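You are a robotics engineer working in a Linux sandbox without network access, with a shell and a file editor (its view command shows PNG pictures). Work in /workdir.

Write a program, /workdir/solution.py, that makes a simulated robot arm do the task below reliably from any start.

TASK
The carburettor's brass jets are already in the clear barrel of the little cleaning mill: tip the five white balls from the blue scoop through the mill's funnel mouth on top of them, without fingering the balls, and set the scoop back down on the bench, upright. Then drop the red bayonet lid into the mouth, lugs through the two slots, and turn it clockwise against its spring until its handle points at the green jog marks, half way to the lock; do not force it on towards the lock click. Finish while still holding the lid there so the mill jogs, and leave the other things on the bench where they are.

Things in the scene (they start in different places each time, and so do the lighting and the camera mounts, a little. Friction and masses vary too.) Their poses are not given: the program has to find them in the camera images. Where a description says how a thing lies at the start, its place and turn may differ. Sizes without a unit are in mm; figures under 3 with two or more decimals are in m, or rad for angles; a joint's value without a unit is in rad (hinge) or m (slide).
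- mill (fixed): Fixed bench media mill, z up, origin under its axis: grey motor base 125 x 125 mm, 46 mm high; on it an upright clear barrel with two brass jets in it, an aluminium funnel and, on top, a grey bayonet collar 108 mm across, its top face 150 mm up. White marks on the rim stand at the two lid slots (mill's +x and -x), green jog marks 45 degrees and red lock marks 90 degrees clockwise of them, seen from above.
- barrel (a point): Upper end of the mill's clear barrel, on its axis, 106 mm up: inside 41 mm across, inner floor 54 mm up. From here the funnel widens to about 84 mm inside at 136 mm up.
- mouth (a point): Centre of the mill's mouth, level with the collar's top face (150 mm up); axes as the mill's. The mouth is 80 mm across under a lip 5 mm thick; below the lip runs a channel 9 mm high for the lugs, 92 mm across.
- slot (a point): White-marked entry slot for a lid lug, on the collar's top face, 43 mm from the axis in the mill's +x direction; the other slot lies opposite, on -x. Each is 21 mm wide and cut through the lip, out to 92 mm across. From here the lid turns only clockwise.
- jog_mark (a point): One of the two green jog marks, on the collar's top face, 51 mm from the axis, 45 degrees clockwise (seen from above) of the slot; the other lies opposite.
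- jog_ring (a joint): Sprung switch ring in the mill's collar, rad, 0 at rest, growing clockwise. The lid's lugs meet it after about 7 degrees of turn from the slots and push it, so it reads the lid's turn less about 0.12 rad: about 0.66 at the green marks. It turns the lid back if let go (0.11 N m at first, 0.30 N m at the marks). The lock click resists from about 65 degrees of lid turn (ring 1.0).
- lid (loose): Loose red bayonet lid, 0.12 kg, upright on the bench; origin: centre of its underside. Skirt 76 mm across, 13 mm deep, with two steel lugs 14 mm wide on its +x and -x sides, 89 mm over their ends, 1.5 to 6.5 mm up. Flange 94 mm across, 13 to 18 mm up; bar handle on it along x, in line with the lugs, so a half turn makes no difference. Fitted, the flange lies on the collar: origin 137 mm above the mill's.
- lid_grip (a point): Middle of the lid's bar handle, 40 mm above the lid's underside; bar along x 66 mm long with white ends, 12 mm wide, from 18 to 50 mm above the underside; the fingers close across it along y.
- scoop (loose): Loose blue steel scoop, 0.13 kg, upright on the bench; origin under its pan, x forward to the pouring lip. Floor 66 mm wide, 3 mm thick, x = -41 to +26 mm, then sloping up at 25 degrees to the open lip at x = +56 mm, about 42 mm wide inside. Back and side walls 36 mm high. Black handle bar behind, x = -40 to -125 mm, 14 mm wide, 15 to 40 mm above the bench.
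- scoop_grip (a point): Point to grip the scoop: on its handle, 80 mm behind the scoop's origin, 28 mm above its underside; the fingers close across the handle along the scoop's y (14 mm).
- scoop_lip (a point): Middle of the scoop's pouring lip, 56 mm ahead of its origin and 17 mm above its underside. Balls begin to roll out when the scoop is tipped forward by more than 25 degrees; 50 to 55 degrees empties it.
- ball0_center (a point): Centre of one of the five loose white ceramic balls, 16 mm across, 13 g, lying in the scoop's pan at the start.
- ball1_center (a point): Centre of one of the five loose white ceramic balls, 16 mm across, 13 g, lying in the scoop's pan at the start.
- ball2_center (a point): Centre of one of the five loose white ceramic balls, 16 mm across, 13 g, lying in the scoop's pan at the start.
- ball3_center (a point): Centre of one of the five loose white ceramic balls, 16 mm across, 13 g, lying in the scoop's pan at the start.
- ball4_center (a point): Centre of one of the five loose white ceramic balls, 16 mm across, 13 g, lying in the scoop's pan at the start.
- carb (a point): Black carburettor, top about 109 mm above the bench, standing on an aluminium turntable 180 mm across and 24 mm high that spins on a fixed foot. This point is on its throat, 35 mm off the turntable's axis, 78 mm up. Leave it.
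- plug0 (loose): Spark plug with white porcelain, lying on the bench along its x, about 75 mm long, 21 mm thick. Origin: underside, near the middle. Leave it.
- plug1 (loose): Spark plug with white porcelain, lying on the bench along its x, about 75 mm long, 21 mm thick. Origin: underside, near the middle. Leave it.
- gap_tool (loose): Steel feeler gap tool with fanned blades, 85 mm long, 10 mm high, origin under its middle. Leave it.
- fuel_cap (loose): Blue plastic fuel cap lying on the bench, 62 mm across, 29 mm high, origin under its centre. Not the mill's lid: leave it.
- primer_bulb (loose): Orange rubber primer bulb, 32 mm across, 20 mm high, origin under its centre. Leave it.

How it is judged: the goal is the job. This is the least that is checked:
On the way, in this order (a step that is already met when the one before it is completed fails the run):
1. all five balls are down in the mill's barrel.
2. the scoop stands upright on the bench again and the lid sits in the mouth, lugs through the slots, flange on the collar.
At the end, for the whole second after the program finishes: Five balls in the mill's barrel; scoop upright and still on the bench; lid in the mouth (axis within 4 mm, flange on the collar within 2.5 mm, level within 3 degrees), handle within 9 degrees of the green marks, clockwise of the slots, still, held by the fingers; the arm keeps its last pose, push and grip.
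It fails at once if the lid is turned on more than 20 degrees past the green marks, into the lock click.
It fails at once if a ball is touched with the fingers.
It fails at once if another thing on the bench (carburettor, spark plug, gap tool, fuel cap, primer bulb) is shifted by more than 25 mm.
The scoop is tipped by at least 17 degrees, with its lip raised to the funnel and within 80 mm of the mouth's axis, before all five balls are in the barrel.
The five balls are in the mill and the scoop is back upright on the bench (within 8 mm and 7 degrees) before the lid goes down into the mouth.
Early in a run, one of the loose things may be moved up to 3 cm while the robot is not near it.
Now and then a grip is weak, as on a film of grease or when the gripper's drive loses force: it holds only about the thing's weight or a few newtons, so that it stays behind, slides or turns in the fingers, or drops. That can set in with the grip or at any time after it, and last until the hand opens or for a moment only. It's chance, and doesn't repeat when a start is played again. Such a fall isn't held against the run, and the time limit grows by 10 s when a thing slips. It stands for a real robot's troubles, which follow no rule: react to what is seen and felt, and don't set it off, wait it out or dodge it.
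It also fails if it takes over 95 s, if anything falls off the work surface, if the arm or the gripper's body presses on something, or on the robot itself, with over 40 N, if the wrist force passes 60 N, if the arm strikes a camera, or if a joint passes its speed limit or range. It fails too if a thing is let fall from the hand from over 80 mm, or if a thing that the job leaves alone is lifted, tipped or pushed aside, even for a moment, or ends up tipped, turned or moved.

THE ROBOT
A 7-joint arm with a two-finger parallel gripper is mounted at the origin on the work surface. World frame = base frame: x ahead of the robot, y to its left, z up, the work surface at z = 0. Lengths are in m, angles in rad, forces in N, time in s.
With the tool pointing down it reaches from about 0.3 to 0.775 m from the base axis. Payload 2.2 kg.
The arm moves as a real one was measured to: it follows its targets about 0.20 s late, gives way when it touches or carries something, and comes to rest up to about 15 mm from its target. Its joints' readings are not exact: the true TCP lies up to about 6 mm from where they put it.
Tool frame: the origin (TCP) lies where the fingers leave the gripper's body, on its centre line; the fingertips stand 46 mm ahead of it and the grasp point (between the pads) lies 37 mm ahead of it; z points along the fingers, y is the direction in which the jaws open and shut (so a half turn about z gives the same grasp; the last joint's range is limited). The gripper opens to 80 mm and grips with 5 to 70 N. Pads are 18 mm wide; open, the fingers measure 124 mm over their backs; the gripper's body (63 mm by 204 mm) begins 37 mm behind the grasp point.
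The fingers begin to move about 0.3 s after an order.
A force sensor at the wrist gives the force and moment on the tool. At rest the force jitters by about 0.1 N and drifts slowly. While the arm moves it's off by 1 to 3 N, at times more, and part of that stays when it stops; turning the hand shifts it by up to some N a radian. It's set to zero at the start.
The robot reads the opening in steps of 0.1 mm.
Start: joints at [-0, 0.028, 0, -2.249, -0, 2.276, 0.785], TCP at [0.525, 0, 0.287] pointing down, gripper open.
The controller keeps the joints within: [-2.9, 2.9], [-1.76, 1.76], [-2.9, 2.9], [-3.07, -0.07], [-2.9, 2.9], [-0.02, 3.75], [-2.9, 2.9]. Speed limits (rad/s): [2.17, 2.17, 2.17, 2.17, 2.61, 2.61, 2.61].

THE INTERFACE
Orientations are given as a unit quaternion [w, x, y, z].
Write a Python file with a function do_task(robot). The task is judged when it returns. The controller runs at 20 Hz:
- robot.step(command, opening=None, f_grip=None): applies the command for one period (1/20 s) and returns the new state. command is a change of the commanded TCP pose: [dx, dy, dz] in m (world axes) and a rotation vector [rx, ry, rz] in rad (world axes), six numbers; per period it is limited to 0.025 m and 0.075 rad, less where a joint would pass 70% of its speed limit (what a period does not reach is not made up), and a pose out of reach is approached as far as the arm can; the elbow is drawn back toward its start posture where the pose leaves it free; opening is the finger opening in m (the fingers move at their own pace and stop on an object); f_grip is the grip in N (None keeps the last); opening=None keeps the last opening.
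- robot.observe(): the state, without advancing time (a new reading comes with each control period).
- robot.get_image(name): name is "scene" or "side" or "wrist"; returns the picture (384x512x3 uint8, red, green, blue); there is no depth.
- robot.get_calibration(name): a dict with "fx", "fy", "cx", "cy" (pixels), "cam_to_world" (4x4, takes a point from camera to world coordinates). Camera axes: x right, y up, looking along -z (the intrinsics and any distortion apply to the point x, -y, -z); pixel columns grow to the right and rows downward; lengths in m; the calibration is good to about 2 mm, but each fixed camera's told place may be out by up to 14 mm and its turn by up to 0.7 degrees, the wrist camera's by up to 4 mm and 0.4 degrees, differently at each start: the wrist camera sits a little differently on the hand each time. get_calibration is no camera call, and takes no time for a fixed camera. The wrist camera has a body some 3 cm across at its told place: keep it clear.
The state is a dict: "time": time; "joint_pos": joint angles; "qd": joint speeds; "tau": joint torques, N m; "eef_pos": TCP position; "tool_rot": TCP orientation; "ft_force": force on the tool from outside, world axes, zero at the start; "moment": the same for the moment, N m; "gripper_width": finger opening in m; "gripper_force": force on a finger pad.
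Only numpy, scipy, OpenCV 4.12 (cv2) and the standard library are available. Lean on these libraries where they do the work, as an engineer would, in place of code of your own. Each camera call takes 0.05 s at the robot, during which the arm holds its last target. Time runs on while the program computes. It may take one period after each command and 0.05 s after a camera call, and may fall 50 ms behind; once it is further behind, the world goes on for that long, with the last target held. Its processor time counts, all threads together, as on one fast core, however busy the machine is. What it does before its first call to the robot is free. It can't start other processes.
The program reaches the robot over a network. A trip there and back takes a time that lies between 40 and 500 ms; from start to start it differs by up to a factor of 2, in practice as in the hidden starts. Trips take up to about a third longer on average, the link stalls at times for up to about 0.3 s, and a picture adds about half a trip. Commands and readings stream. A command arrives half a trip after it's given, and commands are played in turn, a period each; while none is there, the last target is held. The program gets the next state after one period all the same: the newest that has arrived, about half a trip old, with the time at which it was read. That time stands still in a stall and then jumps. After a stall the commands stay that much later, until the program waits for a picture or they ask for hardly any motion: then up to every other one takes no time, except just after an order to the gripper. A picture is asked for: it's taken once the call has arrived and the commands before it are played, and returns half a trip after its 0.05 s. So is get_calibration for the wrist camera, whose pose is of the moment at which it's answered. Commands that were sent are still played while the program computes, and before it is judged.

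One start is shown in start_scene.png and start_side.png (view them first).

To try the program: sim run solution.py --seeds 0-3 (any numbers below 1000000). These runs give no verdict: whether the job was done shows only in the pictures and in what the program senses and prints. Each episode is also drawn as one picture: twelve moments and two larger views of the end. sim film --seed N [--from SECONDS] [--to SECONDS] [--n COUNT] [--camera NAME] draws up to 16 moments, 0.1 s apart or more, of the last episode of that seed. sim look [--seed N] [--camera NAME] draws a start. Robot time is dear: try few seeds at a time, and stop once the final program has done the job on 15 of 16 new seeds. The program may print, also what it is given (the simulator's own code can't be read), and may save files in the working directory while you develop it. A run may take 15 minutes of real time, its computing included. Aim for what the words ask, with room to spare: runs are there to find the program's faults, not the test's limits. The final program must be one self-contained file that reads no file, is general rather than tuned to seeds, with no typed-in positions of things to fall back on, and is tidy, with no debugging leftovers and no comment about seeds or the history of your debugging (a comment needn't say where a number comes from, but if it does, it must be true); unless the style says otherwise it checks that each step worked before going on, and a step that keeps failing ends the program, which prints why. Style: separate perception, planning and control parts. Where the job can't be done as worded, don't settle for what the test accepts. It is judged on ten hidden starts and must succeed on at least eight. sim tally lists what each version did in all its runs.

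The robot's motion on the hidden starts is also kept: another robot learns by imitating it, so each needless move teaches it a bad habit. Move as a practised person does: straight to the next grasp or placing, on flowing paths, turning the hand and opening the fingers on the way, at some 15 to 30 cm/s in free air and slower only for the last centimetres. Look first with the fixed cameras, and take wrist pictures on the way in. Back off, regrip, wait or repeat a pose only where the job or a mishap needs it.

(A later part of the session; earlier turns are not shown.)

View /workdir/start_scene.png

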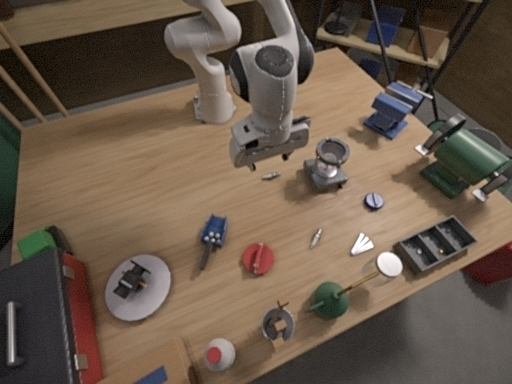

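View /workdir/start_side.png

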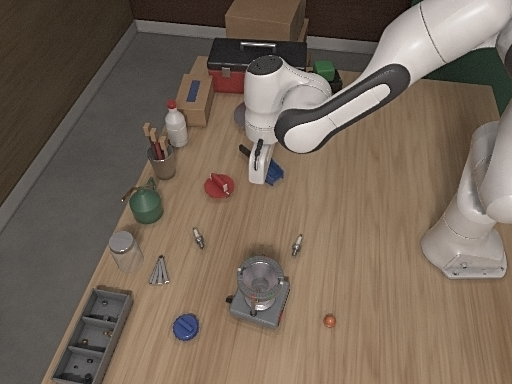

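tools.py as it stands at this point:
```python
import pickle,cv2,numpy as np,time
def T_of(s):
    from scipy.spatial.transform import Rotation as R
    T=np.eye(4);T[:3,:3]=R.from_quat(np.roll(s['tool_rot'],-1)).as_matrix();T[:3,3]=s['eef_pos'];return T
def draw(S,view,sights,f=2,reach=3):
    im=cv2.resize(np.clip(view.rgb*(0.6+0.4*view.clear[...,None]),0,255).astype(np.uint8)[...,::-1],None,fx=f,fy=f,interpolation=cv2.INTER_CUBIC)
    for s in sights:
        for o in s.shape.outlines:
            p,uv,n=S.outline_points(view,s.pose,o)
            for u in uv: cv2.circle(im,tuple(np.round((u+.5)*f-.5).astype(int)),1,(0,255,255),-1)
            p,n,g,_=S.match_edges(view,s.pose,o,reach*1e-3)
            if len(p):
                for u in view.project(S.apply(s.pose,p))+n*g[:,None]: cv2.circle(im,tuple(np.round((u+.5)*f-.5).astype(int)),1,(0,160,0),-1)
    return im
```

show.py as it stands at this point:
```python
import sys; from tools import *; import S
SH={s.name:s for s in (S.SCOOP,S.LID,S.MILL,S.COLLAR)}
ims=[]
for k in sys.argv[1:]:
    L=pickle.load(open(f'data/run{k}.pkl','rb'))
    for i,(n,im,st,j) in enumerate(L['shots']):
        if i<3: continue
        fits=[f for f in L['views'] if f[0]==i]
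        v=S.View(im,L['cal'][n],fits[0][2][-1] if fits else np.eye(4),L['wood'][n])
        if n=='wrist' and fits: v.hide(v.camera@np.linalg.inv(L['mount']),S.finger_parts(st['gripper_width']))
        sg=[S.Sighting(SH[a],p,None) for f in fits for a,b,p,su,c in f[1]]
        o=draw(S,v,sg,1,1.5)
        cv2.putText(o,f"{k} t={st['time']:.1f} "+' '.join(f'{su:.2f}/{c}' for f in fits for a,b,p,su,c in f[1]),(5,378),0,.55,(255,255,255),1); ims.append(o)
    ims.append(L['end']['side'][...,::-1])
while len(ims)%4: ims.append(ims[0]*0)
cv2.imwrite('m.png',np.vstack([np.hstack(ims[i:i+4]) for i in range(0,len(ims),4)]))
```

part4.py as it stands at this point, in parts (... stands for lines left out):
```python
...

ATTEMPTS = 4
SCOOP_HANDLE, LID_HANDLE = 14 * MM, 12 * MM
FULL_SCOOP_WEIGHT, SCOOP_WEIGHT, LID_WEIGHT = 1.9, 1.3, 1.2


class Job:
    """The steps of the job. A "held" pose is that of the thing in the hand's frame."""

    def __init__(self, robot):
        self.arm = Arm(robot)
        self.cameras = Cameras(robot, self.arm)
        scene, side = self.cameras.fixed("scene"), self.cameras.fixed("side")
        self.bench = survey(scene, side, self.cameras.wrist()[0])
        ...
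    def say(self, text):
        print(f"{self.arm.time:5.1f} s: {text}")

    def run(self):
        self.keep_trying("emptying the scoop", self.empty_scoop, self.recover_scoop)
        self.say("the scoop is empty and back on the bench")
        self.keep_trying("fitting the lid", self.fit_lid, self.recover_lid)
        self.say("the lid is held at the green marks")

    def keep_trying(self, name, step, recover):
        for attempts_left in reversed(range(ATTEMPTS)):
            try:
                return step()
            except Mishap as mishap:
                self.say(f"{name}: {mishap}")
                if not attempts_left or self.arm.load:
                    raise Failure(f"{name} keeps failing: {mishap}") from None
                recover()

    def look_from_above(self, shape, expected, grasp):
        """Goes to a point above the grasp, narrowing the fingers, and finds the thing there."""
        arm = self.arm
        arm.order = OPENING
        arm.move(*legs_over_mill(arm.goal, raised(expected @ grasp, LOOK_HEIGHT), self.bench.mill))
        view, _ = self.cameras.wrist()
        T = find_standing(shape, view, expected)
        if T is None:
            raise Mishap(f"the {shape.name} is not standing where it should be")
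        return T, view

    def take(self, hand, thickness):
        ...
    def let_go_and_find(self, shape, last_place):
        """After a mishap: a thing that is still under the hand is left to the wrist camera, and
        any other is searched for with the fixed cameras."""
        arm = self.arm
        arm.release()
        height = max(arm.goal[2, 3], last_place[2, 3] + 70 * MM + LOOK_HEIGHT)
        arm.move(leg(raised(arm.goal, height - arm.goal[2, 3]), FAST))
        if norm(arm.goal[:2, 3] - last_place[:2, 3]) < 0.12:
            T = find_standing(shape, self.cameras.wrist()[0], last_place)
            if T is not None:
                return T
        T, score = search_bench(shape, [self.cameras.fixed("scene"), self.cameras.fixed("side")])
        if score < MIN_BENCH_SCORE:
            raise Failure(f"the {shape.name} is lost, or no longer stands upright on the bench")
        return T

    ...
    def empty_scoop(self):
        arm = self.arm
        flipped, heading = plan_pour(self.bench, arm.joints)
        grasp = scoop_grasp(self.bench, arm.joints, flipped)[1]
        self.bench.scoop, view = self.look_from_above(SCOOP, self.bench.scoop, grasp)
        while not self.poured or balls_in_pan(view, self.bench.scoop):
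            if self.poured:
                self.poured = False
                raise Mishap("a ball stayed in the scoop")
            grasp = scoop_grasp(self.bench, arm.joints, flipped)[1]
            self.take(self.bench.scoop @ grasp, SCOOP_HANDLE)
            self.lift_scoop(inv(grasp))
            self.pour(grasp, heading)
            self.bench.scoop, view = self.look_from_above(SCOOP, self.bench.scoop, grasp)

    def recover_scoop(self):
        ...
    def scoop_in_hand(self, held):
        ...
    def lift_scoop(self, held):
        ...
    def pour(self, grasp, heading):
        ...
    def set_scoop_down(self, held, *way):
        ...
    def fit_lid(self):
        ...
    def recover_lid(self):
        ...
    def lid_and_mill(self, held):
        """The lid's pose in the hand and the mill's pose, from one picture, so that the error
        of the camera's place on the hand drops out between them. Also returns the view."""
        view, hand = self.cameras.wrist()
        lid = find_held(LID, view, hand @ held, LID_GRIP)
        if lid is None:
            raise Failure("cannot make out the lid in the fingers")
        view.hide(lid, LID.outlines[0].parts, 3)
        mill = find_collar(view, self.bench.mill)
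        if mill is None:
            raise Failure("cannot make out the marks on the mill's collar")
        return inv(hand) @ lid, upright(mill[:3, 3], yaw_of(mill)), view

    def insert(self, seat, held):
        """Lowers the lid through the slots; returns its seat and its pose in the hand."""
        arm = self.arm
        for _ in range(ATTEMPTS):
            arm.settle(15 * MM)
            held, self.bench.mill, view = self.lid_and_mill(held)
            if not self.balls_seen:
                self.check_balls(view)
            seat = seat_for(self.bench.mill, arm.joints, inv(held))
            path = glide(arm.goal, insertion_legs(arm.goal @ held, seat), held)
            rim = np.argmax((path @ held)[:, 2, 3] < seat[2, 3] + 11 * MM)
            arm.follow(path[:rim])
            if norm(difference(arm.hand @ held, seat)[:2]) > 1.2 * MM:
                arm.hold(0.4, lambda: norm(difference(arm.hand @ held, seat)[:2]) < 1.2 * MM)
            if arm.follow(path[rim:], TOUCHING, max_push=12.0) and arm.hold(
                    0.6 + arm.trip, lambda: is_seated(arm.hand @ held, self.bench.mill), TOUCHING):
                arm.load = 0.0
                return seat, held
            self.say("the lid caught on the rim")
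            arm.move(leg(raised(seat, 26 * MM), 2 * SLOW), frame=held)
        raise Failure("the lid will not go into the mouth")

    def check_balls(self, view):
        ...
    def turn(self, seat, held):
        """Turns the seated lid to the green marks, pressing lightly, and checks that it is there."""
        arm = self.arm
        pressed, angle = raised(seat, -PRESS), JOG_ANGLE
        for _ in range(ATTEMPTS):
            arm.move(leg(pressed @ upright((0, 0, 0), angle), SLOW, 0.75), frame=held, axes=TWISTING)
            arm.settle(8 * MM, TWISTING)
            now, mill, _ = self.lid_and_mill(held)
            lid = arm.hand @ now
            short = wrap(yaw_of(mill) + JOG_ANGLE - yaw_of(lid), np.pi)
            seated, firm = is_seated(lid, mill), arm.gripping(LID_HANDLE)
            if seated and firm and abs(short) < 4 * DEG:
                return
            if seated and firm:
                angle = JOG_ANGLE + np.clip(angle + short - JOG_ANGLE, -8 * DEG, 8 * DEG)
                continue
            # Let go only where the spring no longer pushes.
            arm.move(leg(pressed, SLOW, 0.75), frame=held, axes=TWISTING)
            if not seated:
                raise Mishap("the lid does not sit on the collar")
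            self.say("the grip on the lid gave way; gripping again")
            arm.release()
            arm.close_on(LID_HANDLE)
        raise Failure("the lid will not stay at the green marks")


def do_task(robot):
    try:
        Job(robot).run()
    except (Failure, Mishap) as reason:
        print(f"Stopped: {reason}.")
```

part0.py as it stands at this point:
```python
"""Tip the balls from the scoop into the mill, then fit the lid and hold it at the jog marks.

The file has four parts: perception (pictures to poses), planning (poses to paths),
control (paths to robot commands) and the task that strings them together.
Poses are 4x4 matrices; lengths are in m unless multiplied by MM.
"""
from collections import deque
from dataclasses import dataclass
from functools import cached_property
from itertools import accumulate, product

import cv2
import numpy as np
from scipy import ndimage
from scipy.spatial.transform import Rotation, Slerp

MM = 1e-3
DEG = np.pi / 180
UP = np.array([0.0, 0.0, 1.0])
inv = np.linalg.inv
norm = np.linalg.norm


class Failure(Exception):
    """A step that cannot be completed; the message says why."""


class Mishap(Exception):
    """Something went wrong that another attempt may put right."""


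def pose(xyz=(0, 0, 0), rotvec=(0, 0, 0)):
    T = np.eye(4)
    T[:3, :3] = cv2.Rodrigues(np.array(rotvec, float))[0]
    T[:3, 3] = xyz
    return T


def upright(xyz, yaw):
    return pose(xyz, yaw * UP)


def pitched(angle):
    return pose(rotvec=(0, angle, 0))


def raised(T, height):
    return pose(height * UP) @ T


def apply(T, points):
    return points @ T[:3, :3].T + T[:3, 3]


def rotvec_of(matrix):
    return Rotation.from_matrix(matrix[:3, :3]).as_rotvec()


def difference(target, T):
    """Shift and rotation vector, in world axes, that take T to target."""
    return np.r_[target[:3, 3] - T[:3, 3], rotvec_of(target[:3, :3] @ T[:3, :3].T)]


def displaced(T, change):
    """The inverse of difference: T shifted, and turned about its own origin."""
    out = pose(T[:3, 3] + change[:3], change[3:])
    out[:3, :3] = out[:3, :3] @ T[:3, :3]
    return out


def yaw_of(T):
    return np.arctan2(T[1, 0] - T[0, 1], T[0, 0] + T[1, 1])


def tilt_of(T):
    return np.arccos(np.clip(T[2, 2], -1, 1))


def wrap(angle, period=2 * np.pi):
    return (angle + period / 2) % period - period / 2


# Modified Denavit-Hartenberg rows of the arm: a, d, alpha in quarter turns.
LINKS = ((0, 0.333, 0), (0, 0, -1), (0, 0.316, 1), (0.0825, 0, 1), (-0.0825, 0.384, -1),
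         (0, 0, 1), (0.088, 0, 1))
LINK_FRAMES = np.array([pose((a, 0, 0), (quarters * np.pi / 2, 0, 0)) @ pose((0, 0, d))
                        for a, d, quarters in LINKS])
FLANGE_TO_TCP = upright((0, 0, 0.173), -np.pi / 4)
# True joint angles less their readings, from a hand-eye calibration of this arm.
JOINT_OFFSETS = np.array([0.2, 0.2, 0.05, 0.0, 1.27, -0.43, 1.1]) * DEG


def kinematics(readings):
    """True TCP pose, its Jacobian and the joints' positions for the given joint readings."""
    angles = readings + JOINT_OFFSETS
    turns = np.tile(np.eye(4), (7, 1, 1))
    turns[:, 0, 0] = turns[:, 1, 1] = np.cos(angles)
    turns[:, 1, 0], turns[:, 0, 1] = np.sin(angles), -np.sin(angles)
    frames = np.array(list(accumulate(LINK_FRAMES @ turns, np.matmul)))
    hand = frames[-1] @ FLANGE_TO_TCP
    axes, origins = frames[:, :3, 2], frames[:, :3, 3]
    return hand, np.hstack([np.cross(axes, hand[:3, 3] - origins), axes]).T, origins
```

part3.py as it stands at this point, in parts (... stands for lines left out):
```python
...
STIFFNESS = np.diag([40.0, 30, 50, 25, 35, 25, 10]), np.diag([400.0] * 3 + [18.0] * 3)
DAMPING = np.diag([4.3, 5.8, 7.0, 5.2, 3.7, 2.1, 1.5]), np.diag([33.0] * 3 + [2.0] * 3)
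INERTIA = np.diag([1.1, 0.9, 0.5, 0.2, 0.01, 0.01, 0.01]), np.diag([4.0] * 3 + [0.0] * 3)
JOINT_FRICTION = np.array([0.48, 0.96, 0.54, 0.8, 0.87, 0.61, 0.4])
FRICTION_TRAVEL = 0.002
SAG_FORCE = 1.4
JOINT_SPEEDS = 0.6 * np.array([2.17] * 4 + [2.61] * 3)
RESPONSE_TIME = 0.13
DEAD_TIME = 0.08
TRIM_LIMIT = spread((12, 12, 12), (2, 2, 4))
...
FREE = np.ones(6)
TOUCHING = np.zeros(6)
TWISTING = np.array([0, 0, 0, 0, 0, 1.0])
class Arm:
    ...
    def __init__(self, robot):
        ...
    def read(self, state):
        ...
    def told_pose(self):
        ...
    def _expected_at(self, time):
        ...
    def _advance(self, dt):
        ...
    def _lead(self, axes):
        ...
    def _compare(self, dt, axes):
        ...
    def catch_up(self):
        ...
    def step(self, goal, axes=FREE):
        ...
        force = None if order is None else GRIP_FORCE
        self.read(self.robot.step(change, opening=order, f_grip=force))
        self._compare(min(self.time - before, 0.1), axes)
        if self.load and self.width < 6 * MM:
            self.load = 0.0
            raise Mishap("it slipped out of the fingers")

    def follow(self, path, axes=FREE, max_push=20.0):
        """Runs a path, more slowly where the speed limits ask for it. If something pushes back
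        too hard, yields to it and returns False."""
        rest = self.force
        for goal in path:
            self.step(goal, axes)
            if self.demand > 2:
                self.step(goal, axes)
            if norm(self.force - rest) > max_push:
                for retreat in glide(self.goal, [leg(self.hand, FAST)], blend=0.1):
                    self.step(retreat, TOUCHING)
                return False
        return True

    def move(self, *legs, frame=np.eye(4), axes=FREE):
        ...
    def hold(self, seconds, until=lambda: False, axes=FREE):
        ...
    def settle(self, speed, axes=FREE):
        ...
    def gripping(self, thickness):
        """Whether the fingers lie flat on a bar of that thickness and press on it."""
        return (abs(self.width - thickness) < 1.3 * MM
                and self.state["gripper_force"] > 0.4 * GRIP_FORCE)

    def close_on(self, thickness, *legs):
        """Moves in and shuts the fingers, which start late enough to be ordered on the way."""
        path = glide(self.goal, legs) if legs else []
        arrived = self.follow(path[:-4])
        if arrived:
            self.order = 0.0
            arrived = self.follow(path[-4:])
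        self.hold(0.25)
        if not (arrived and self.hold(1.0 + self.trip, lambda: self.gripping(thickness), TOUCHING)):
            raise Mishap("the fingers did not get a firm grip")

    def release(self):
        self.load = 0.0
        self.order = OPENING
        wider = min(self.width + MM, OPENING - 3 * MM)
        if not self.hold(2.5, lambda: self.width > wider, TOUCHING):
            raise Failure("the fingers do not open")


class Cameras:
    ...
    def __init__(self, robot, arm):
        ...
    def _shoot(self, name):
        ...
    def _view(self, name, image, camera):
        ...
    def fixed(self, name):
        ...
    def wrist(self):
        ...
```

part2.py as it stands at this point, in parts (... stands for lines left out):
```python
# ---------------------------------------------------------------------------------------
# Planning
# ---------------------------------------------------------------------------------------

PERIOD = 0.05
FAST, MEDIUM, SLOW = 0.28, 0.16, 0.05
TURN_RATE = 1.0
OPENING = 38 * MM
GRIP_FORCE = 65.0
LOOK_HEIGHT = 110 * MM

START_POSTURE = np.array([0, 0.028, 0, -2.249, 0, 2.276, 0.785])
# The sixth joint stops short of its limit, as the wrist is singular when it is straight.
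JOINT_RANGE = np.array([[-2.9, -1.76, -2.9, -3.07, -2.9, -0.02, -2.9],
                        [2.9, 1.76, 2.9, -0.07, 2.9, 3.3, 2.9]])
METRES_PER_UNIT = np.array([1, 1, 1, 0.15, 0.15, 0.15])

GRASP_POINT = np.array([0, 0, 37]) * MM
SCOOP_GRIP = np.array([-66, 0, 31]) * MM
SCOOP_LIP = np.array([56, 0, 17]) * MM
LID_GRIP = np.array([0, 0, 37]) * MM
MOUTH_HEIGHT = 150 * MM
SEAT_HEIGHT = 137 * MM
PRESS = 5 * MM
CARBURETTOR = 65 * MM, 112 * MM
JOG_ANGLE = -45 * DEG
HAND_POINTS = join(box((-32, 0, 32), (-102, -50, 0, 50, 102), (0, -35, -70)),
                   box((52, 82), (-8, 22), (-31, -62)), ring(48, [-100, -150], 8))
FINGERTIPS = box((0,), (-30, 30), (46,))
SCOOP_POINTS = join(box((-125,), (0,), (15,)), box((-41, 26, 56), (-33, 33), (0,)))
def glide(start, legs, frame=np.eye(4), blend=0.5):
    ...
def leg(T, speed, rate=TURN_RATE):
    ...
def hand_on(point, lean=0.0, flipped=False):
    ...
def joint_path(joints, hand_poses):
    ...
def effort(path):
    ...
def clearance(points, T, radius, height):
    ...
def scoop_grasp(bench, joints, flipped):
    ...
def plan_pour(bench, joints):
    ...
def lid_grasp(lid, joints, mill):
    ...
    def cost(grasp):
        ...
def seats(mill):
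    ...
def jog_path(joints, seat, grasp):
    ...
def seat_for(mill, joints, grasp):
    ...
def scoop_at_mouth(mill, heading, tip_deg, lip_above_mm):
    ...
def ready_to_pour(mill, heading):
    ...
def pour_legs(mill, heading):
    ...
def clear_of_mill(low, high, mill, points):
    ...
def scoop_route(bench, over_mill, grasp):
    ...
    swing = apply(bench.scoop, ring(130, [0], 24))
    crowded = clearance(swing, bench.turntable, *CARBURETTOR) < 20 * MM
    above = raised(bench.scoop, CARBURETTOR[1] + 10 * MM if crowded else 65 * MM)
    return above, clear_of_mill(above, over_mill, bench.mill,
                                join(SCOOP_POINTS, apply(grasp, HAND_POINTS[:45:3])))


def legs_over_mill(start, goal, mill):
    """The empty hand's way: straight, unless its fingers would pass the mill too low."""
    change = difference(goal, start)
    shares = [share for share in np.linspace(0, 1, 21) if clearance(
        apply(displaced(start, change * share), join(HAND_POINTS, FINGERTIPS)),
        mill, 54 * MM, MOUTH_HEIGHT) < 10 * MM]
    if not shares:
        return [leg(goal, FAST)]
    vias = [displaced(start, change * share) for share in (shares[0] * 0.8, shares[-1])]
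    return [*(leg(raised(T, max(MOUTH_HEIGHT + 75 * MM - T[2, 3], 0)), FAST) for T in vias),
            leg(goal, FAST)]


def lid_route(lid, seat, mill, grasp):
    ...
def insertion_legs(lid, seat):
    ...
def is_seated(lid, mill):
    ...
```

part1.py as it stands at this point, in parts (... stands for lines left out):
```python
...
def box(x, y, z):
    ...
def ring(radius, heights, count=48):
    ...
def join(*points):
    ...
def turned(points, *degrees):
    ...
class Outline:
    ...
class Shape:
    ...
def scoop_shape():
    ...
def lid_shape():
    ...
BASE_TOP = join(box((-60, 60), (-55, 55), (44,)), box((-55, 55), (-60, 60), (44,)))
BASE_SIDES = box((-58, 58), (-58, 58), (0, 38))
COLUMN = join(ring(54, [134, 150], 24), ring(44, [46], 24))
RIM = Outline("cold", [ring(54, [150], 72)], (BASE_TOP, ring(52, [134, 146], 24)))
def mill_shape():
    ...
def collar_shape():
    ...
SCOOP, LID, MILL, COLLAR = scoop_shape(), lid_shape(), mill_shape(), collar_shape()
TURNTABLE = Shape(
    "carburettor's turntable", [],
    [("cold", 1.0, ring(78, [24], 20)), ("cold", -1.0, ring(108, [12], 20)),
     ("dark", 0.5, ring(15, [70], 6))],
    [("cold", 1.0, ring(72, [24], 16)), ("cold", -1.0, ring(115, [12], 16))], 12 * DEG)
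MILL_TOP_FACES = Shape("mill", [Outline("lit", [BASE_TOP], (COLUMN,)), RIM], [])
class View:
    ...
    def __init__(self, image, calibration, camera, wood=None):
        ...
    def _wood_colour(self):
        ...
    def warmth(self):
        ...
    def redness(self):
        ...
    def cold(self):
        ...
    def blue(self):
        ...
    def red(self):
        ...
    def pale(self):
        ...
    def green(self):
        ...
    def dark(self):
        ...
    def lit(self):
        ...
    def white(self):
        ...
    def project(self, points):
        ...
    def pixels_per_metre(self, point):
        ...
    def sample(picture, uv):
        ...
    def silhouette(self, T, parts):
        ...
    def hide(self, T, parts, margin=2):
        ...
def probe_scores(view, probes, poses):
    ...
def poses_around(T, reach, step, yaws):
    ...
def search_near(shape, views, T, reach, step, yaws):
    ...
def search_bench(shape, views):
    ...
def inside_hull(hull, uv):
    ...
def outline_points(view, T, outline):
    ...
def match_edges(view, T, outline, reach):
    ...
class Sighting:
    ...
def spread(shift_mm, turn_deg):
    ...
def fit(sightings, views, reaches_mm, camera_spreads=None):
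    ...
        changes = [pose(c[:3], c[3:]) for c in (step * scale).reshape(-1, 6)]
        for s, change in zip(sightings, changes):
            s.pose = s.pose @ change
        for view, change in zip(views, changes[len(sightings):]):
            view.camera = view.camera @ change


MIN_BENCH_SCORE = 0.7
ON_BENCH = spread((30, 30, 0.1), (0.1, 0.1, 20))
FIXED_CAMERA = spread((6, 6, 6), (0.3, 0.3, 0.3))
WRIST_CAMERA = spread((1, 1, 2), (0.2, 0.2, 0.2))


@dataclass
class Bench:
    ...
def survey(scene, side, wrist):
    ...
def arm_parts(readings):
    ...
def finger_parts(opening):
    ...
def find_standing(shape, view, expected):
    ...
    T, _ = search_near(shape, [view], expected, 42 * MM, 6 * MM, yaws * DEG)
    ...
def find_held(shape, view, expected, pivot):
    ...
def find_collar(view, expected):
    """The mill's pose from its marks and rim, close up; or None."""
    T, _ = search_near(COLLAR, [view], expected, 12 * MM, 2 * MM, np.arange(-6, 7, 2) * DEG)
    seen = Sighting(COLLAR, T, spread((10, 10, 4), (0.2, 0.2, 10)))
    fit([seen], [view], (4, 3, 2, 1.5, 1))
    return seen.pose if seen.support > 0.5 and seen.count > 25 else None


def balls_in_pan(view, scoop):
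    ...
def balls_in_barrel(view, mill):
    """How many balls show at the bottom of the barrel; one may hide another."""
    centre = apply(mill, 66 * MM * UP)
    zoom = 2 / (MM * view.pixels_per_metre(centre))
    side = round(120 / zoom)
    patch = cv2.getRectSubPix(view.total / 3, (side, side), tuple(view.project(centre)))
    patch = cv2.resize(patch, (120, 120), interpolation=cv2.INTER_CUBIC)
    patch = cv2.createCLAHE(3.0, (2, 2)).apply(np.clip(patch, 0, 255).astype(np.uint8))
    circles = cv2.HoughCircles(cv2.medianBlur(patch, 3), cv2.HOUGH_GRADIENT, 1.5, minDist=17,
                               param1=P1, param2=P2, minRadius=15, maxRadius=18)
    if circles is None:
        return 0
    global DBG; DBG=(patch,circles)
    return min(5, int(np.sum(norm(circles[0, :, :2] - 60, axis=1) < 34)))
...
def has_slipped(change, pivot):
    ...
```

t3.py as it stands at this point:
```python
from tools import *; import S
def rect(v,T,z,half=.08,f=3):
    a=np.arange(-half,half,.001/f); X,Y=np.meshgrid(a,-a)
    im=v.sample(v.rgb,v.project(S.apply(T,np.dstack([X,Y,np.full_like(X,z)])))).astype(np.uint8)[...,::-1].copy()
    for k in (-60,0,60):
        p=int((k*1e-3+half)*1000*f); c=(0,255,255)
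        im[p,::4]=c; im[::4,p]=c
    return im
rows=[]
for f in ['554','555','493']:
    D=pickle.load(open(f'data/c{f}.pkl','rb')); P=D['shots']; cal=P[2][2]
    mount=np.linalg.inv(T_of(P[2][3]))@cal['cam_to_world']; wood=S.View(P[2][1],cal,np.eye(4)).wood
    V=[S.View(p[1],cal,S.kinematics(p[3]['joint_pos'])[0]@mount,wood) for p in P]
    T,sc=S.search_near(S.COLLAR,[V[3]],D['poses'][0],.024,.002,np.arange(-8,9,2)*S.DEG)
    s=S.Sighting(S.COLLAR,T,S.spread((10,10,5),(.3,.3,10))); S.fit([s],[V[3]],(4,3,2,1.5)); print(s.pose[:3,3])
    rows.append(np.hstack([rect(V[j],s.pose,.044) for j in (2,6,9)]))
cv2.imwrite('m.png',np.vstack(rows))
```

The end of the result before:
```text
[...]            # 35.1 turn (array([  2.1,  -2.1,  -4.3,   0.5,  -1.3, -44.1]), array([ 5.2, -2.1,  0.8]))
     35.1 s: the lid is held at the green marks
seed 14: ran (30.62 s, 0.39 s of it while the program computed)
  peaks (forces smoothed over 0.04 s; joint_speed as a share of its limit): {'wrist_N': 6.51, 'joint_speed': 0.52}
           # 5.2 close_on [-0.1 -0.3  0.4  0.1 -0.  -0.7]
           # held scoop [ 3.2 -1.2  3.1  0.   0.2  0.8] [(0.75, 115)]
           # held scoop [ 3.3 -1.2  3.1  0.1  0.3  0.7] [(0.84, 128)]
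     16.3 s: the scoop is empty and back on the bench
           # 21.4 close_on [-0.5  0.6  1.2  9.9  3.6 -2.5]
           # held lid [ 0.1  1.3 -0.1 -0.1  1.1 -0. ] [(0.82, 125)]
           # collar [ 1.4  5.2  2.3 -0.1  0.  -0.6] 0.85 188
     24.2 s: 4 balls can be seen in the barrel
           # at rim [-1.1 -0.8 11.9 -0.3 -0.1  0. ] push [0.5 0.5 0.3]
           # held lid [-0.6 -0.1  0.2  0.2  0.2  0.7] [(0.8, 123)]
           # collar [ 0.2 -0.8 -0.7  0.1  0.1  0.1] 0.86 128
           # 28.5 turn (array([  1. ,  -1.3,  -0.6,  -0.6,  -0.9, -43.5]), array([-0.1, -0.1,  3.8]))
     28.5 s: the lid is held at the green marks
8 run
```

```bash
cd /workdir; python3 plot.py 13 21 36; cp m.png a.png; python3 plot.py 9 19 34; python3 -c "
import cv2,numpy as np
a,b=cv2.imread('a.png'),cv2.imread('m.png');s=np.r_[0:340,850:1020,1190:1360];cv2.imwrite('m2.png',np.vstack([a[s],b[s]]))"
cat > balls.py <<'E'
import sys; from tools import *; import S
ims=[]
for k in sys.argv[1:]:
    L=pickle.load(open(f'data/run{k}.pkl','rb'))
    f=[f for f in L['views'] if f[1][0][0]==S.COLLAR.name]
    if not f: continue
    f=f[0]; v=S.View(L['shots'][f[0]][1],L['cal']['wrist'],f[2][0],L['wood']['wrist']); M=f[1][0][2]
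    n=S.balls_in_barrel(v,M); c=v.project(S.apply(M,.066*S.UP))
    p=cv2.resize(cv2.getRectSubPix(L['shots'][f[0]][1],(96,96),tuple(c)),(250,250),interpolation=cv2.INTER_CUBIC)[...,::-1].copy()
    cv2.putText(p,f'{k}: {n}',(3,18),0,.6,(0,255,255),2); ims.append(p)
while len(ims)%6: ims.append(ims[0]*0)
cv2.imwrite('m.png',np.vstack([np.hstack(ims[i:i+6]) for i in range(0,len(ims),6)]))
E
python3 balls.py 1 2 3 4 6 7 8 9 11 12 13 14
```

View /workdir/m2.png

View /workdir/m.png

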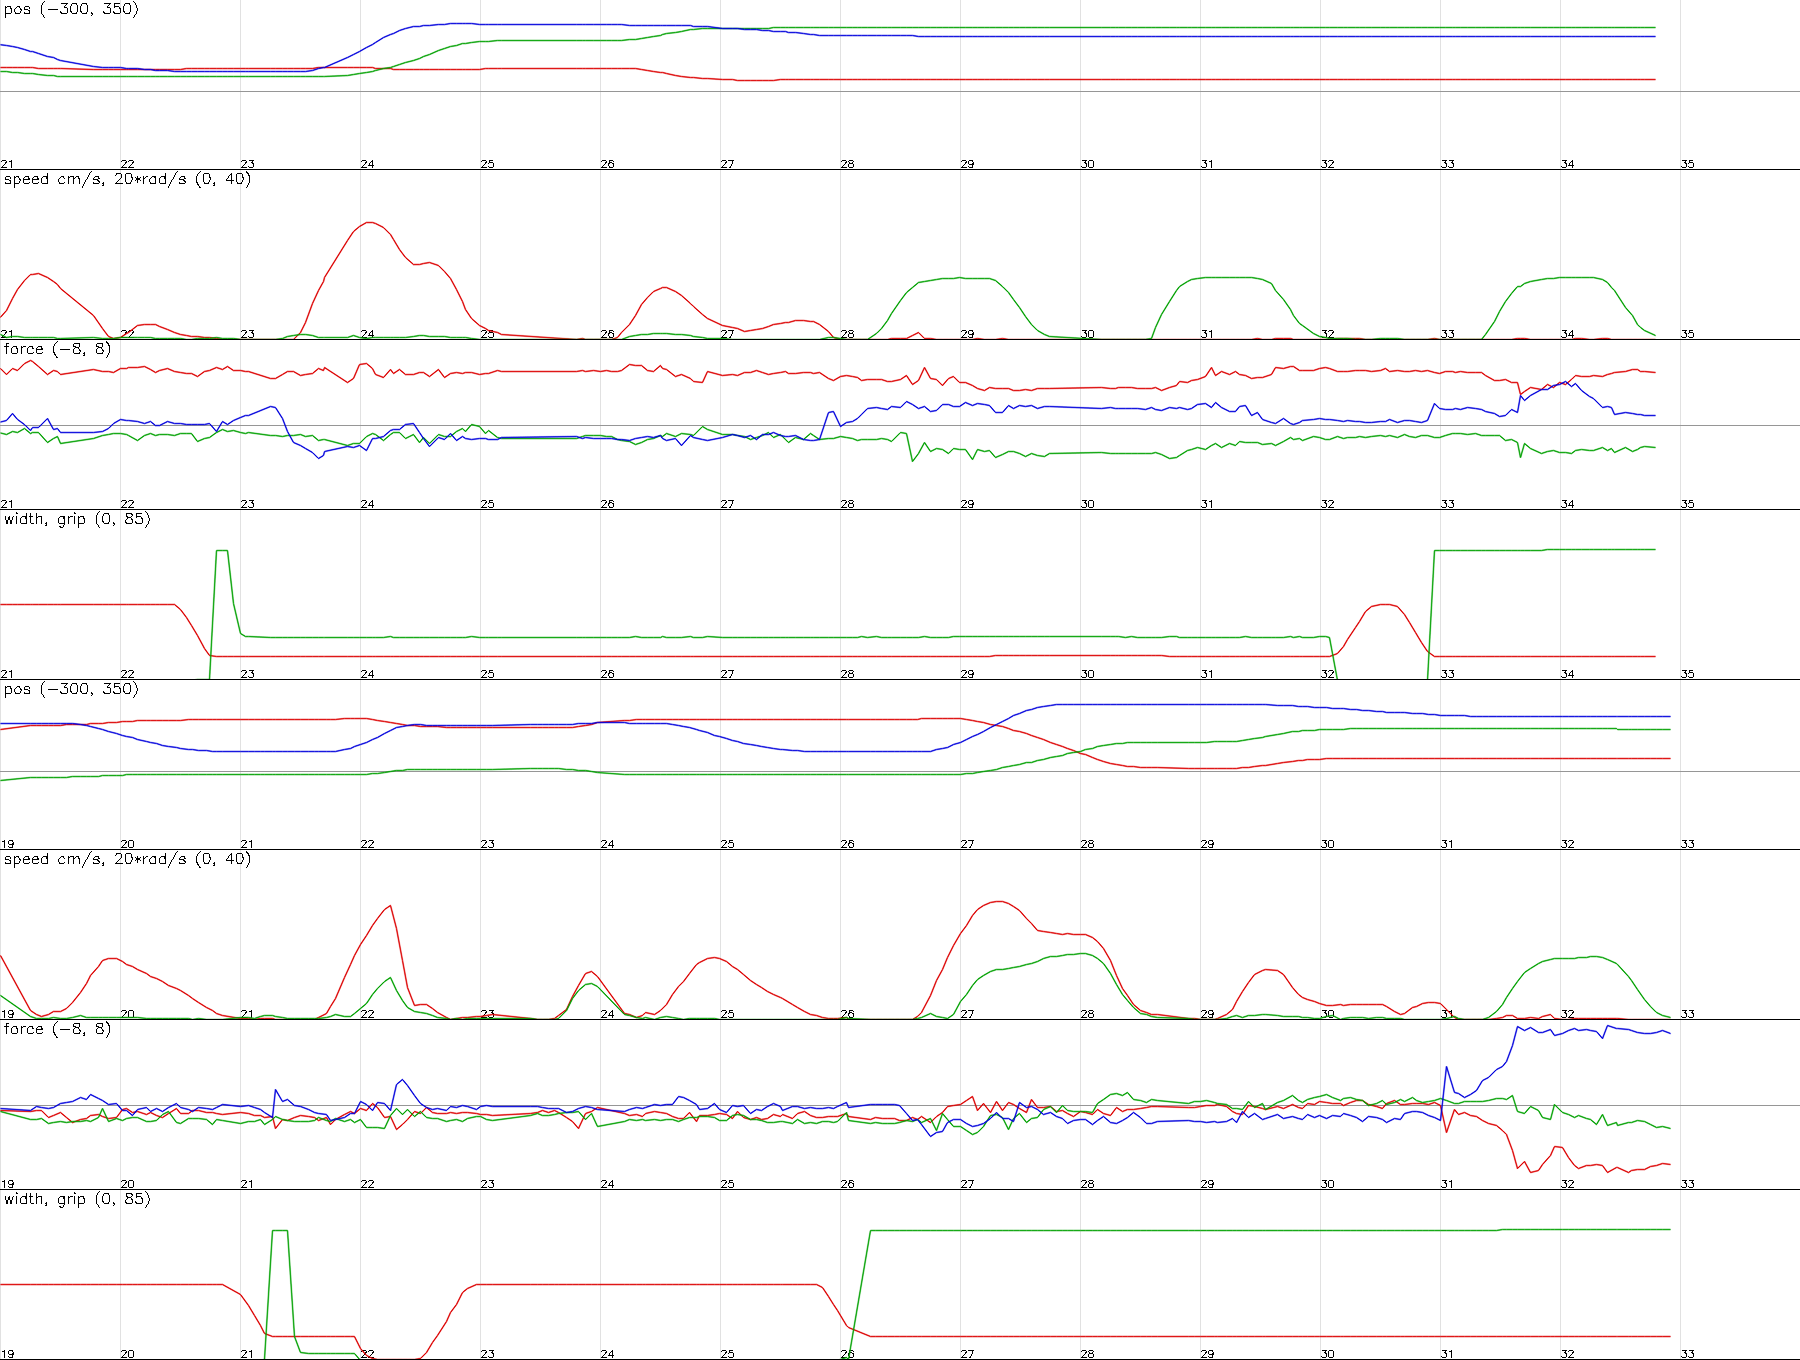

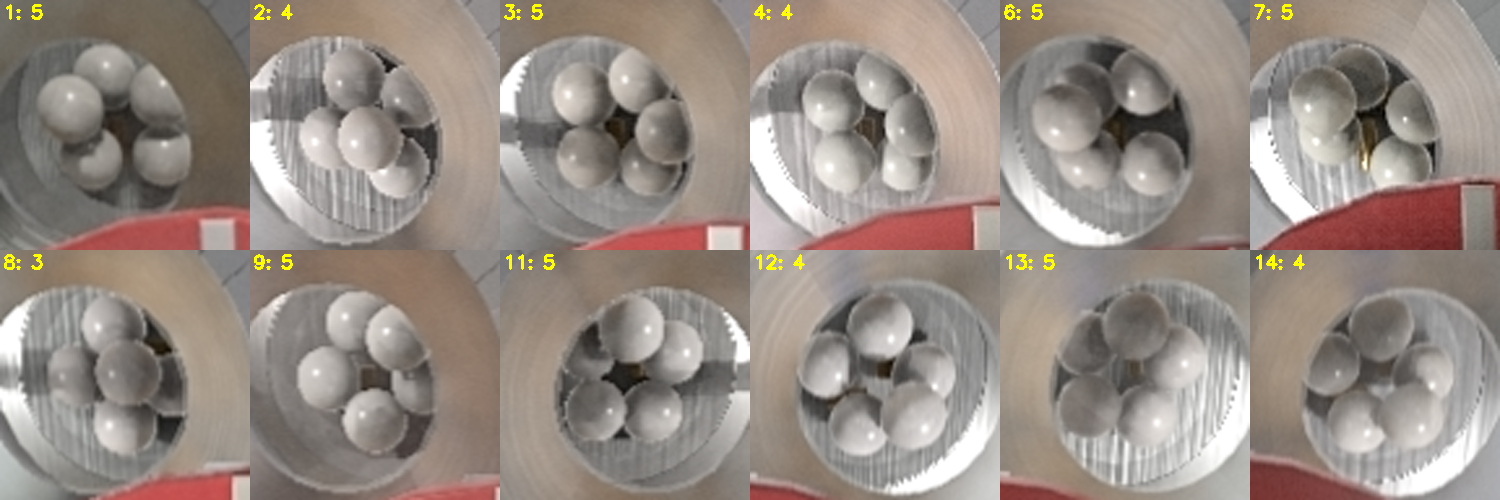

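```bash
cd /workdir; cat > part4.py <<'E'
# ---------------------------------------------------------------------------------------
# The task
# ---------------------------------------------------------------------------------------

ATTEMPTS = 4
SCOOP_HANDLE, LID_HANDLE = 14 * MM, 12 * MM
FULL_SCOOP_WEIGHT, SCOOP_WEIGHT, LID_WEIGHT = 1.9, 1.3, 1.2
SPRING_GIVE = -1.6 * DEG


class Job:
    """The steps of the job. A "held" pose is that of the thing in the hand's frame."""

    def __init__(self, robot):
        self.arm = Arm(robot)
        self.cameras = Cameras(robot, self.arm)
        scene, side = self.cameras.fixed("scene"), self.cameras.fixed("side")
        self.bench = survey(scene, side, self.cameras.wrist()[0])
        self.cameras.fixed_pose = {"scene": scene.camera, "side": side.camera}
        self.poured = False
        self.balls_checked = False

    def say(self, text):
        print(f"{self.arm.time:5.1f} s: {text}")

    def run(self):
        self.keep_trying("emptying the scoop", self.empty_scoop, self.recover_scoop)
        self.say("the scoop is empty and back on the bench")
        self.keep_trying("fitting the lid", self.fit_lid, self.recover_lid)
        self.say("the lid is held at the green marks")

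    def keep_trying(self, name, step, recover):
        for attempts_left in reversed(range(ATTEMPTS)):
            try:
                return step()
            except Mishap as mishap:
                if self.arm.load or not attempts_left:
                    raise Failure(f"gave up {name}: {mishap}") from None
                self.say(f"{name}: {mishap}")
                recover(isinstance(mishap, Missing))

    # Steps that scoop and lid share

    def look_from_above(self, shape, expected, grasp):
        """Goes to a point above the grasp, narrowing the fingers, and finds the thing there."""
        arm = self.arm
        arm.order = OPENING
        arm.move(*legs_over_mill(arm.goal, raised(expected @ grasp, LOOK_HEIGHT), self.bench.mill))
        view, _ = self.cameras.wrist()
        T = find_standing(shape, view, expected)
        if T is None:
            raise Missing(f"the {shape.name} is not standing where it should be")
        return T, view

    def pick_up(self, hand, thickness, weight, legs, held):
        """Grips and carries off along the legs. If the pads lose their force in the first
        centimetres, puts the thing back and grips it again."""
        arm = self.arm
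        arm.close_on(thickness, *approach_legs(hand))
        for _ in range(ATTEMPTS):
            arm.load = weight
            path = glide(arm.goal, legs, held)
            low = np.sum(np.maximum.accumulate(path[:, 2, 3]) < hand[2, 3] + 35 * MM)
            if arm.follow(path[:low], as_long_as=lambda: arm.gripping(thickness)):
                return arm.run(path[low:])
            arm.move(leg(hand, 2 * SLOW))
            self.grip_again(hand, thickness)
        raise Failure("the grip stays weak")

    def grip_again(self, hand, thickness):
        self.say("the grip is weak; gripping again")
        self.arm.release()
        self.arm.close_on(thickness, leg(hand, SLOW))

    def find_again(self, shape, place, missing):
        """Lets go after a mishap and tells where to look next: at the same place if the hand is
        still over it, otherwise wherever the fixed cameras now see the thing."""
        arm = self.arm
        arm.release()
        height = place[2, 3] + 70 * MM + LOOK_HEIGHT * (2 if missing else 1)
        if arm.goal[2, 3] < height - 30 * MM:
            arm.move(leg(raised(arm.goal, height - arm.goal[2, 3]), FAST))
        if not missing and norm(arm.hand[:2, 3] - place[:2, 3]) < shape.reach:
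            return place
        T, score = search_bench(shape, [self.cameras.fixed("scene"), self.cameras.fixed("side")])
        if score < MIN_BENCH_SCORE:
            raise Failure(f"the {shape.name} is lost, or no longer stands upright on the bench")
        return T

    # The scoop

    def empty_scoop(self):
        arm, bench = self.arm, self.bench
        flipped, heading = plan_pour(bench, arm.joints)
        grasp = scoop_grasp(bench, arm.joints, flipped)[1]
        bench.scoop, view = self.look_from_above(SCOOP, bench.scoop, grasp)
        if not self.poured:
            grasp = scoop_grasp(bench, arm.joints, flipped)[1]
            self.lift_scoop(grasp)
            self.pour(grasp, heading)
            bench.scoop, view = self.look_from_above(SCOOP, bench.scoop, grasp)
        if balls_in_pan(view, bench.scoop):
            self.poured = False
            raise Mishap("a ball stayed in the scoop")

    def recover_scoop(self, missing):
        self.bench.scoop = self.find_again(SCOOP, self.bench.scoop, missing)

    def slipped_scoop(self, held):
        """The scoop's pose in the hand if the camera shows that it has slipped; else None."""
        view, hand = self.cameras.wrist()
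        T = find_held(SCOOP, view, hand @ held, SCOOP_GRIP)
        if T is None or not has_slipped(inv(hand @ held) @ T, SCOOP_GRIP):
            return None
        return inv(hand) @ T

    def lift_scoop(self, grasp):
        """Lifts it just clear, where a slip shows before any ball can roll out."""
        scoop, held = self.bench.scoop, inv(grasp)
        self.pick_up(scoop @ grasp, SCOOP_HANDLE, FULL_SCOOP_WEIGHT,
                     [leg(raised(scoop, 28 * MM), 2 * SLOW)], held)
        if self.slipped_scoop(held) is not None or not self.arm.gripping(SCOOP_HANDLE):
            self.set_scoop_down(held)
            raise Mishap("the scoop is not held firmly")

    def pour(self, grasp, heading):
        arm, mill, held = self.arm, self.bench.mill, inv(grasp)
        ready = ready_to_pour(mill, heading)
        above, via = scoop_route(self.bench, ready, grasp)
        arm.move(leg(above, MEDIUM), leg(via, FAST), leg(ready, 0.2), frame=held)
        slipped = self.slipped_scoop(held)
        if slipped is not None:
            self.say("the scoop has shifted in the fingers; pouring with it as it now lies")
            held = slipped
        arm.move(*pour_legs(mill, heading), frame=held)
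        arm.load = SCOOP_WEIGHT
        arm.hold(0.25)
        self.poured = True
        self.set_scoop_down(held, leg(scoop_at_mouth(mill, heading, 30, 38), MEDIUM, 0.9),
                            leg(ready, FAST, 0.9), leg(via, FAST), leg(above, FAST))

    def set_scoop_down(self, held, *way):
        """Back to where it stood, stopping early if the bench pushes back."""
        arm, scoop = self.arm, self.bench.scoop
        legs = [*way, leg(raised(scoop, 15 * MM), MEDIUM), leg(raised(scoop, -2 * MM), SLOW)]
        path = glide(arm.goal, legs, held)
        low = np.argmax((path @ held)[:, 2, 3] < scoop[2, 3] + 30 * MM)
        arm.run(path[:low])
        arm.follow(path[low:], max_push=12.0)
        arm.release()

    # The lid

    def fit_lid(self):
        arm, bench = self.arm, self.bench
        grasp = lid_grasp(bench.lid, arm.joints, bench.mill)
        expected = bench.lid
        bench.lid, _ = self.look_from_above(LID, expected, grasp)
        if abs(wrap(yaw_of(bench.lid) - yaw_of(expected))) > 20 * DEG:
            grasp = lid_grasp(bench.lid, arm.joints, bench.mill)
        hand, held = bench.lid @ grasp, inv(grasp)
        seat = seat_for(bench.mill, joint_path(arm.joints, [hand])[-1], grasp)
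        if is_seated(bench.lid, bench.mill):
            arm.close_on(LID_HANDLE, *approach_legs(hand))
        else:
            route = lid_route(bench.lid, seat, bench.mill, grasp)
            self.pick_up(hand, LID_HANDLE, LID_WEIGHT, route, held)
            seat, held = self.insert(seat, held)
        self.turn(seat, held)

    def recover_lid(self, missing):
        bench = self.bench
        if not missing and norm(self.arm.hand[:2, 3] - bench.mill[:2, 3]) < LID.reach:
            bench.lid = raised(bench.mill, SEAT_HEIGHT + 6 * MM)
        bench.lid = self.find_again(LID, raised(bench.lid, -bench.lid[2, 3] * missing), missing)

    def lid_and_mill(self, held):
        """The lid's pose in the hand and the mill's pose, from one picture, so that the error
        of the camera's place on the hand drops out between them. Also returns the view."""
        view, hand = self.cameras.wrist()
        lid = find_held(LID, view, hand @ held, LID_GRIP)
        if lid is None:
            self.arm.hold(0.4)
            raise Failure("cannot make out the lid in the fingers")
        view.hide(lid, LID.outlines[0].parts, 3)
        mill = find_collar(view, self.bench.mill)
        if mill is None:
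            raise Failure("cannot make out the marks on the mill's collar")
        return inv(hand) @ lid, mill, view

    def insert(self, seat, held):
        """Lowers the lid through the slots; returns its seat and its pose in the hand."""
        arm, bench = self.arm, self.bench

        def centred():
            return norm(difference(arm.hand @ held, seat)[:2]) < 1.3 * MM

        for _ in range(ATTEMPTS):
            arm.settle(15 * MM)
            held, bench.mill, view = self.lid_and_mill(held)
            if not self.balls_checked and balls_in_barrel(view, bench.mill) < MIN_BALLS_SEEN:
                raise Failure("the balls are not in the barrel")
            self.balls_checked = True
            seat = max(seats(bench.mill), key=lambda T: T[:3, 0] @ seat[:3, 0])
            path = glide(arm.goal, insertion_legs(arm.goal @ held, seat), held)
            rim = np.argmax((path @ held)[:, 2, 3] < seat[2, 3] + 12 * MM)
            arm.run(path[:rim])
            arm.hold(0.5, centred)
            arm.follow(path[rim:], TOUCHING, max_push=14.0)
            if arm.hold(0.6 + arm.trip, lambda: is_seated(arm.hand @ held, bench.mill), TOUCHING):
                arm.load = 0.0
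                return seat, held
            self.say("the lid caught on the rim")
            arm.move(leg(raised(seat, 26 * MM), 2 * SLOW), frame=held)
        raise Failure("the lid will not go into the mouth")

    def turn(self, seat, held):
        """Turns the seated lid to the green marks, pressing lightly, and checks it is there."""
        arm = self.arm
        pressed, extra = raised(seat, -PRESS), SPRING_GIVE
        firm = arm.gripping(LID_HANDLE)
        for _ in range(ATTEMPTS):
            if not firm:
                self.grip_again(seat @ inv(held), LID_HANDLE)
            target = pressed @ upright((0, 0, 0), JOG_ANGLE + extra)
            arm.move(leg(target, SLOW, JOG_RATE), frame=held, axes=TWISTING)
            arm.settle(8 * MM, TWISTING)
            now_held, mill, _ = self.lid_and_mill(held)
            lid = arm.hand @ now_held
            short = wrap(yaw_of(mill) + JOG_ANGLE - yaw_of(lid), np.pi)
            seated, firm = is_seated(lid, mill), arm.gripping(LID_HANDLE)
            if seated and firm and abs(short) < 4 * DEG:
                return
            if seated and firm:
                extra = np.clip(extra + short, -9 * DEG, 9 * DEG)
                continue
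            # The fingers may open only where the spring no longer pushes.
            arm.move(leg(pressed, SLOW, JOG_RATE), frame=held, axes=TWISTING)
            if not seated:
                raise Mishap("the lid does not sit on the collar")
        raise Failure("the lid will not stay at the green marks")


def do_task(robot):
    try:
        Job(robot).run()
    except (Failure, Mishap) as reason:
        print(f"Stopped: {reason}.")
E
python3 - <<'E'
s=open('part0.py').read()
s=s.replace('''may put right."""
''','''may put right."""


class Missing(Mishap):
    """A thing is not where it was expected."""
''')
open('part0.py','w').write(s)
s=open('part4.py').read()
s=s.replace("shape, place, missing):","shape, place, missing):").replace("< shape.reach:","< reach:").replace("def find_again(self, shape, place, missing):","def find_again(self, shape, place, reach, missing):").replace("self.find_again(SCOOP, self.bench.scoop, missing)","self.find_again(SCOOP, self.bench.scoop, 115 * MM, missing)").replace("< LID.reach:","< 40 * MM:").replace("raised(bench.lid, -bench.lid[2, 3] * missing), missing)","bench.lid, 50 * MM, missing)").replace("still over it, otherwise","within reach of it, otherwise")
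s=s.replace('''            self.arm.hold(0.4)
''','''            self.arm.hold(0.4)  # Raises a mishap if the fingers are closing on nothing.
''')
open('part4.py','w').write(s)
s=open('part3.py').read()
a=s.index("    def follow"); b=s.index("    def hold")
s=s[:a]+'''    def follow(self, path, axes=FREE, max_push=25.0, as_long_as=lambda: True):
        """Goes along a path, more slowly where the speed limits ask for it, and reports whether
        it got to the end. It stops, and yields, if something pushes back too hard."""
        rest = self.force
        for goal in path:
            self.step(goal, axes)
            if self.demand > 2:
                self.step(goal, axes)
            if norm(self.force - rest) > max_push:
                for retreat in glide(self.goal, [leg(self.hand, FAST)], blend=0.1):
                    self.step(retreat, TOUCHING)
                return False
            if not as_long_as():
                return False
        return True

    def run(self, path, axes=FREE):
        if not self.follow(path, axes):
            raise Mishap("the hand ran into something")

    def move(self, *legs, frame=np.eye(4), axes=FREE):
        self.run(glide(self.goal, legs, frame), axes)

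'''+s[b:]
a=s.index("        path = glide(self.goal, legs) if legs"); b=s.index("    def release")
s=s[:a]+'''        path = glide(self.goal, legs)
        self.run(path[:-4])
        self.order = 0.0
        self.run(path[-4:])
        self.hold(0.25)
        if not self.hold(1.0 + self.trip, lambda: self.gripping(thickness), TOUCHING):
            raise Mishap("the fingers did not get a firm grip")

'''+s[b:]
s=s.replace('''        wider = min(self.width + MM, OPENING - 3 * MM)
        if not self.hold(2.5, lambda: self.width > wider, TOUCHING):''','''        wider = np.clip(self.width + MM, 15 * MM, OPENING - 3 * MM)
        if not self.hold(2.5, lambda: self.width > wider, TOUCHING):''')
s=s.replace("> 0.4 * GRIP_FORCE","> 0.5 * GRIP_FORCE")
open('part3.py','w').write(s)
s=open('part2.py').read()
s=s.replace("def legs_over_mill",'''def approach_legs(hand):
    return [leg(raised(hand, 42 * MM), MEDIUM), leg(raised(hand, 14 * MM), 2 * SLOW),
            leg(hand, SLOW)]


def legs_over_mill''').replace("TURN_RATE = 1.0","TURN_RATE, JOG_RATE = 1.0, 0.75").replace("[-66, 0, 31]","[-66, 0, 32]")
open('part2.py','w').write(s)
s=open('part1.py').read()
s=s.replace("expected, 12 * MM, 2 * MM, np.arange(-6, 7, 2)","expected, 16 * MM, 2 * MM, np.arange(-6, 7, 2)").replace("    return seen.pose if seen.support > 0.5 and seen.count > 25 else None","    if seen.support < 0.4 or seen.count < 25:\n        return None\n    return upright(seen.pose[:3, 3], yaw_of(seen.pose))")
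s=s.replace("    global DBG; DBG=(patch,circles)\n","").replace("MIN_BENCH_SCORE = 0.7","MIN_BALLS_SEEN = 2\nMIN_BENCH_SCORE = 0.7")
open('part1.py','w').write(s)
E
cat part[0-4].py > S.py; cat > t13.py <<'E'
from tools import *; import S,glob; from S import *
pos=[];neg=[];pan=[]
for fn in sorted(glob.glob('data/run*.pkl')):
    L=pickle.load(open(fn,'rb')); mk=lambda f:View(L['shots'][f[0]][1],L['cal']['wrist'],f[2][0],L['wood']['wrist'])
    F=[f for f in L['views'] if f[1][0][0]==COLLAR.name]
    if F: pos.append((mk(F[0]),F[0][1][0][2]))
    F=[f for f in L['views'] if f[1][0][0]=='scoop' and len(f[1])==1 and L['shots'][f[0]][2]['gripper_width']>.03]
    pan.append((fn,[(mk(f),f[1][0][2]) for f in (F[0],F[-1])]))
for f in ['554','555','493']:
    D=pickle.load(open(f'data/c{f}.pkl','rb')); P=D['shots']; cal=P[2][2]
    mount=inv(T_of(P[2][3]))@cal['cam_to_world']; wood=View(P[2][1],cal,np.eye(4)).wood
    for j in (3,4,7):
        v=View(P[j][1],cal,kinematics(P[j][3]['joint_pos'])[0]@mount,wood); neg.append((v,find_collar(v,D['poses'][0])))
for p1 in (30,50,80):
  for p2 in (12,14,17,20):
    S.P1,S.P2=p1,p2; print(p1,p2,''.join(str(balls_in_barrel(*x)) for x in pos),''.join(str(balls_in_barrel(*x)) for x in neg))
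def size(view,scoop):
    pan = view.silhouette(scoop, [join(box((-34, 12), (-26, 26), (11, 30)),box((40,), (-18, 18), (17,)))])
    handle = view.silhouette(scoop, SCOOP.outlines[1].parts)
    ball = ((pan > handle) & (np.abs(view.warmth - 0.25) < 0.45) & (view.total > 0.5 * view.wood[1]))
    return round(float(cv2.distanceTransform(ball.astype(np.uint8),cv2.DIST_L2,5).max()*2/view.pixels_per_metre(scoop[:3,3])*1e3),1)
print([(size(*a),size(*b)) for fn,(a,b) in pan])
E
python3 t13.py
```

```text
30 12 54455545545555 555555555
30 14 45545545545535 455455353
30 17 44545555443435 433123312
30 20 44443455223434 211102210
50 12 54445545545545 555555455
50 14 45545445445535 355354453
50 17 44545455333433 232113321
50 20 44433555223434 111102210
80 12 55445455445445 555455455
80 14 55545455435434 334243353
80 17 44544455333434 122102321
80 20 34433545223434 110102110
[(14.7, 0.0), (15.7, 0.0), (14.8, 0.0), (15.2, 0.0), (15.2, 0.0), (15.9, 0.0), (16.0, 0.0), (13.8, 0.0), (14.5, 0.0), (14.3, 0.0), (14.8, 0.0), (14.5, 0.0), (15.2, 0.0), (17.2, 0.0)]
```

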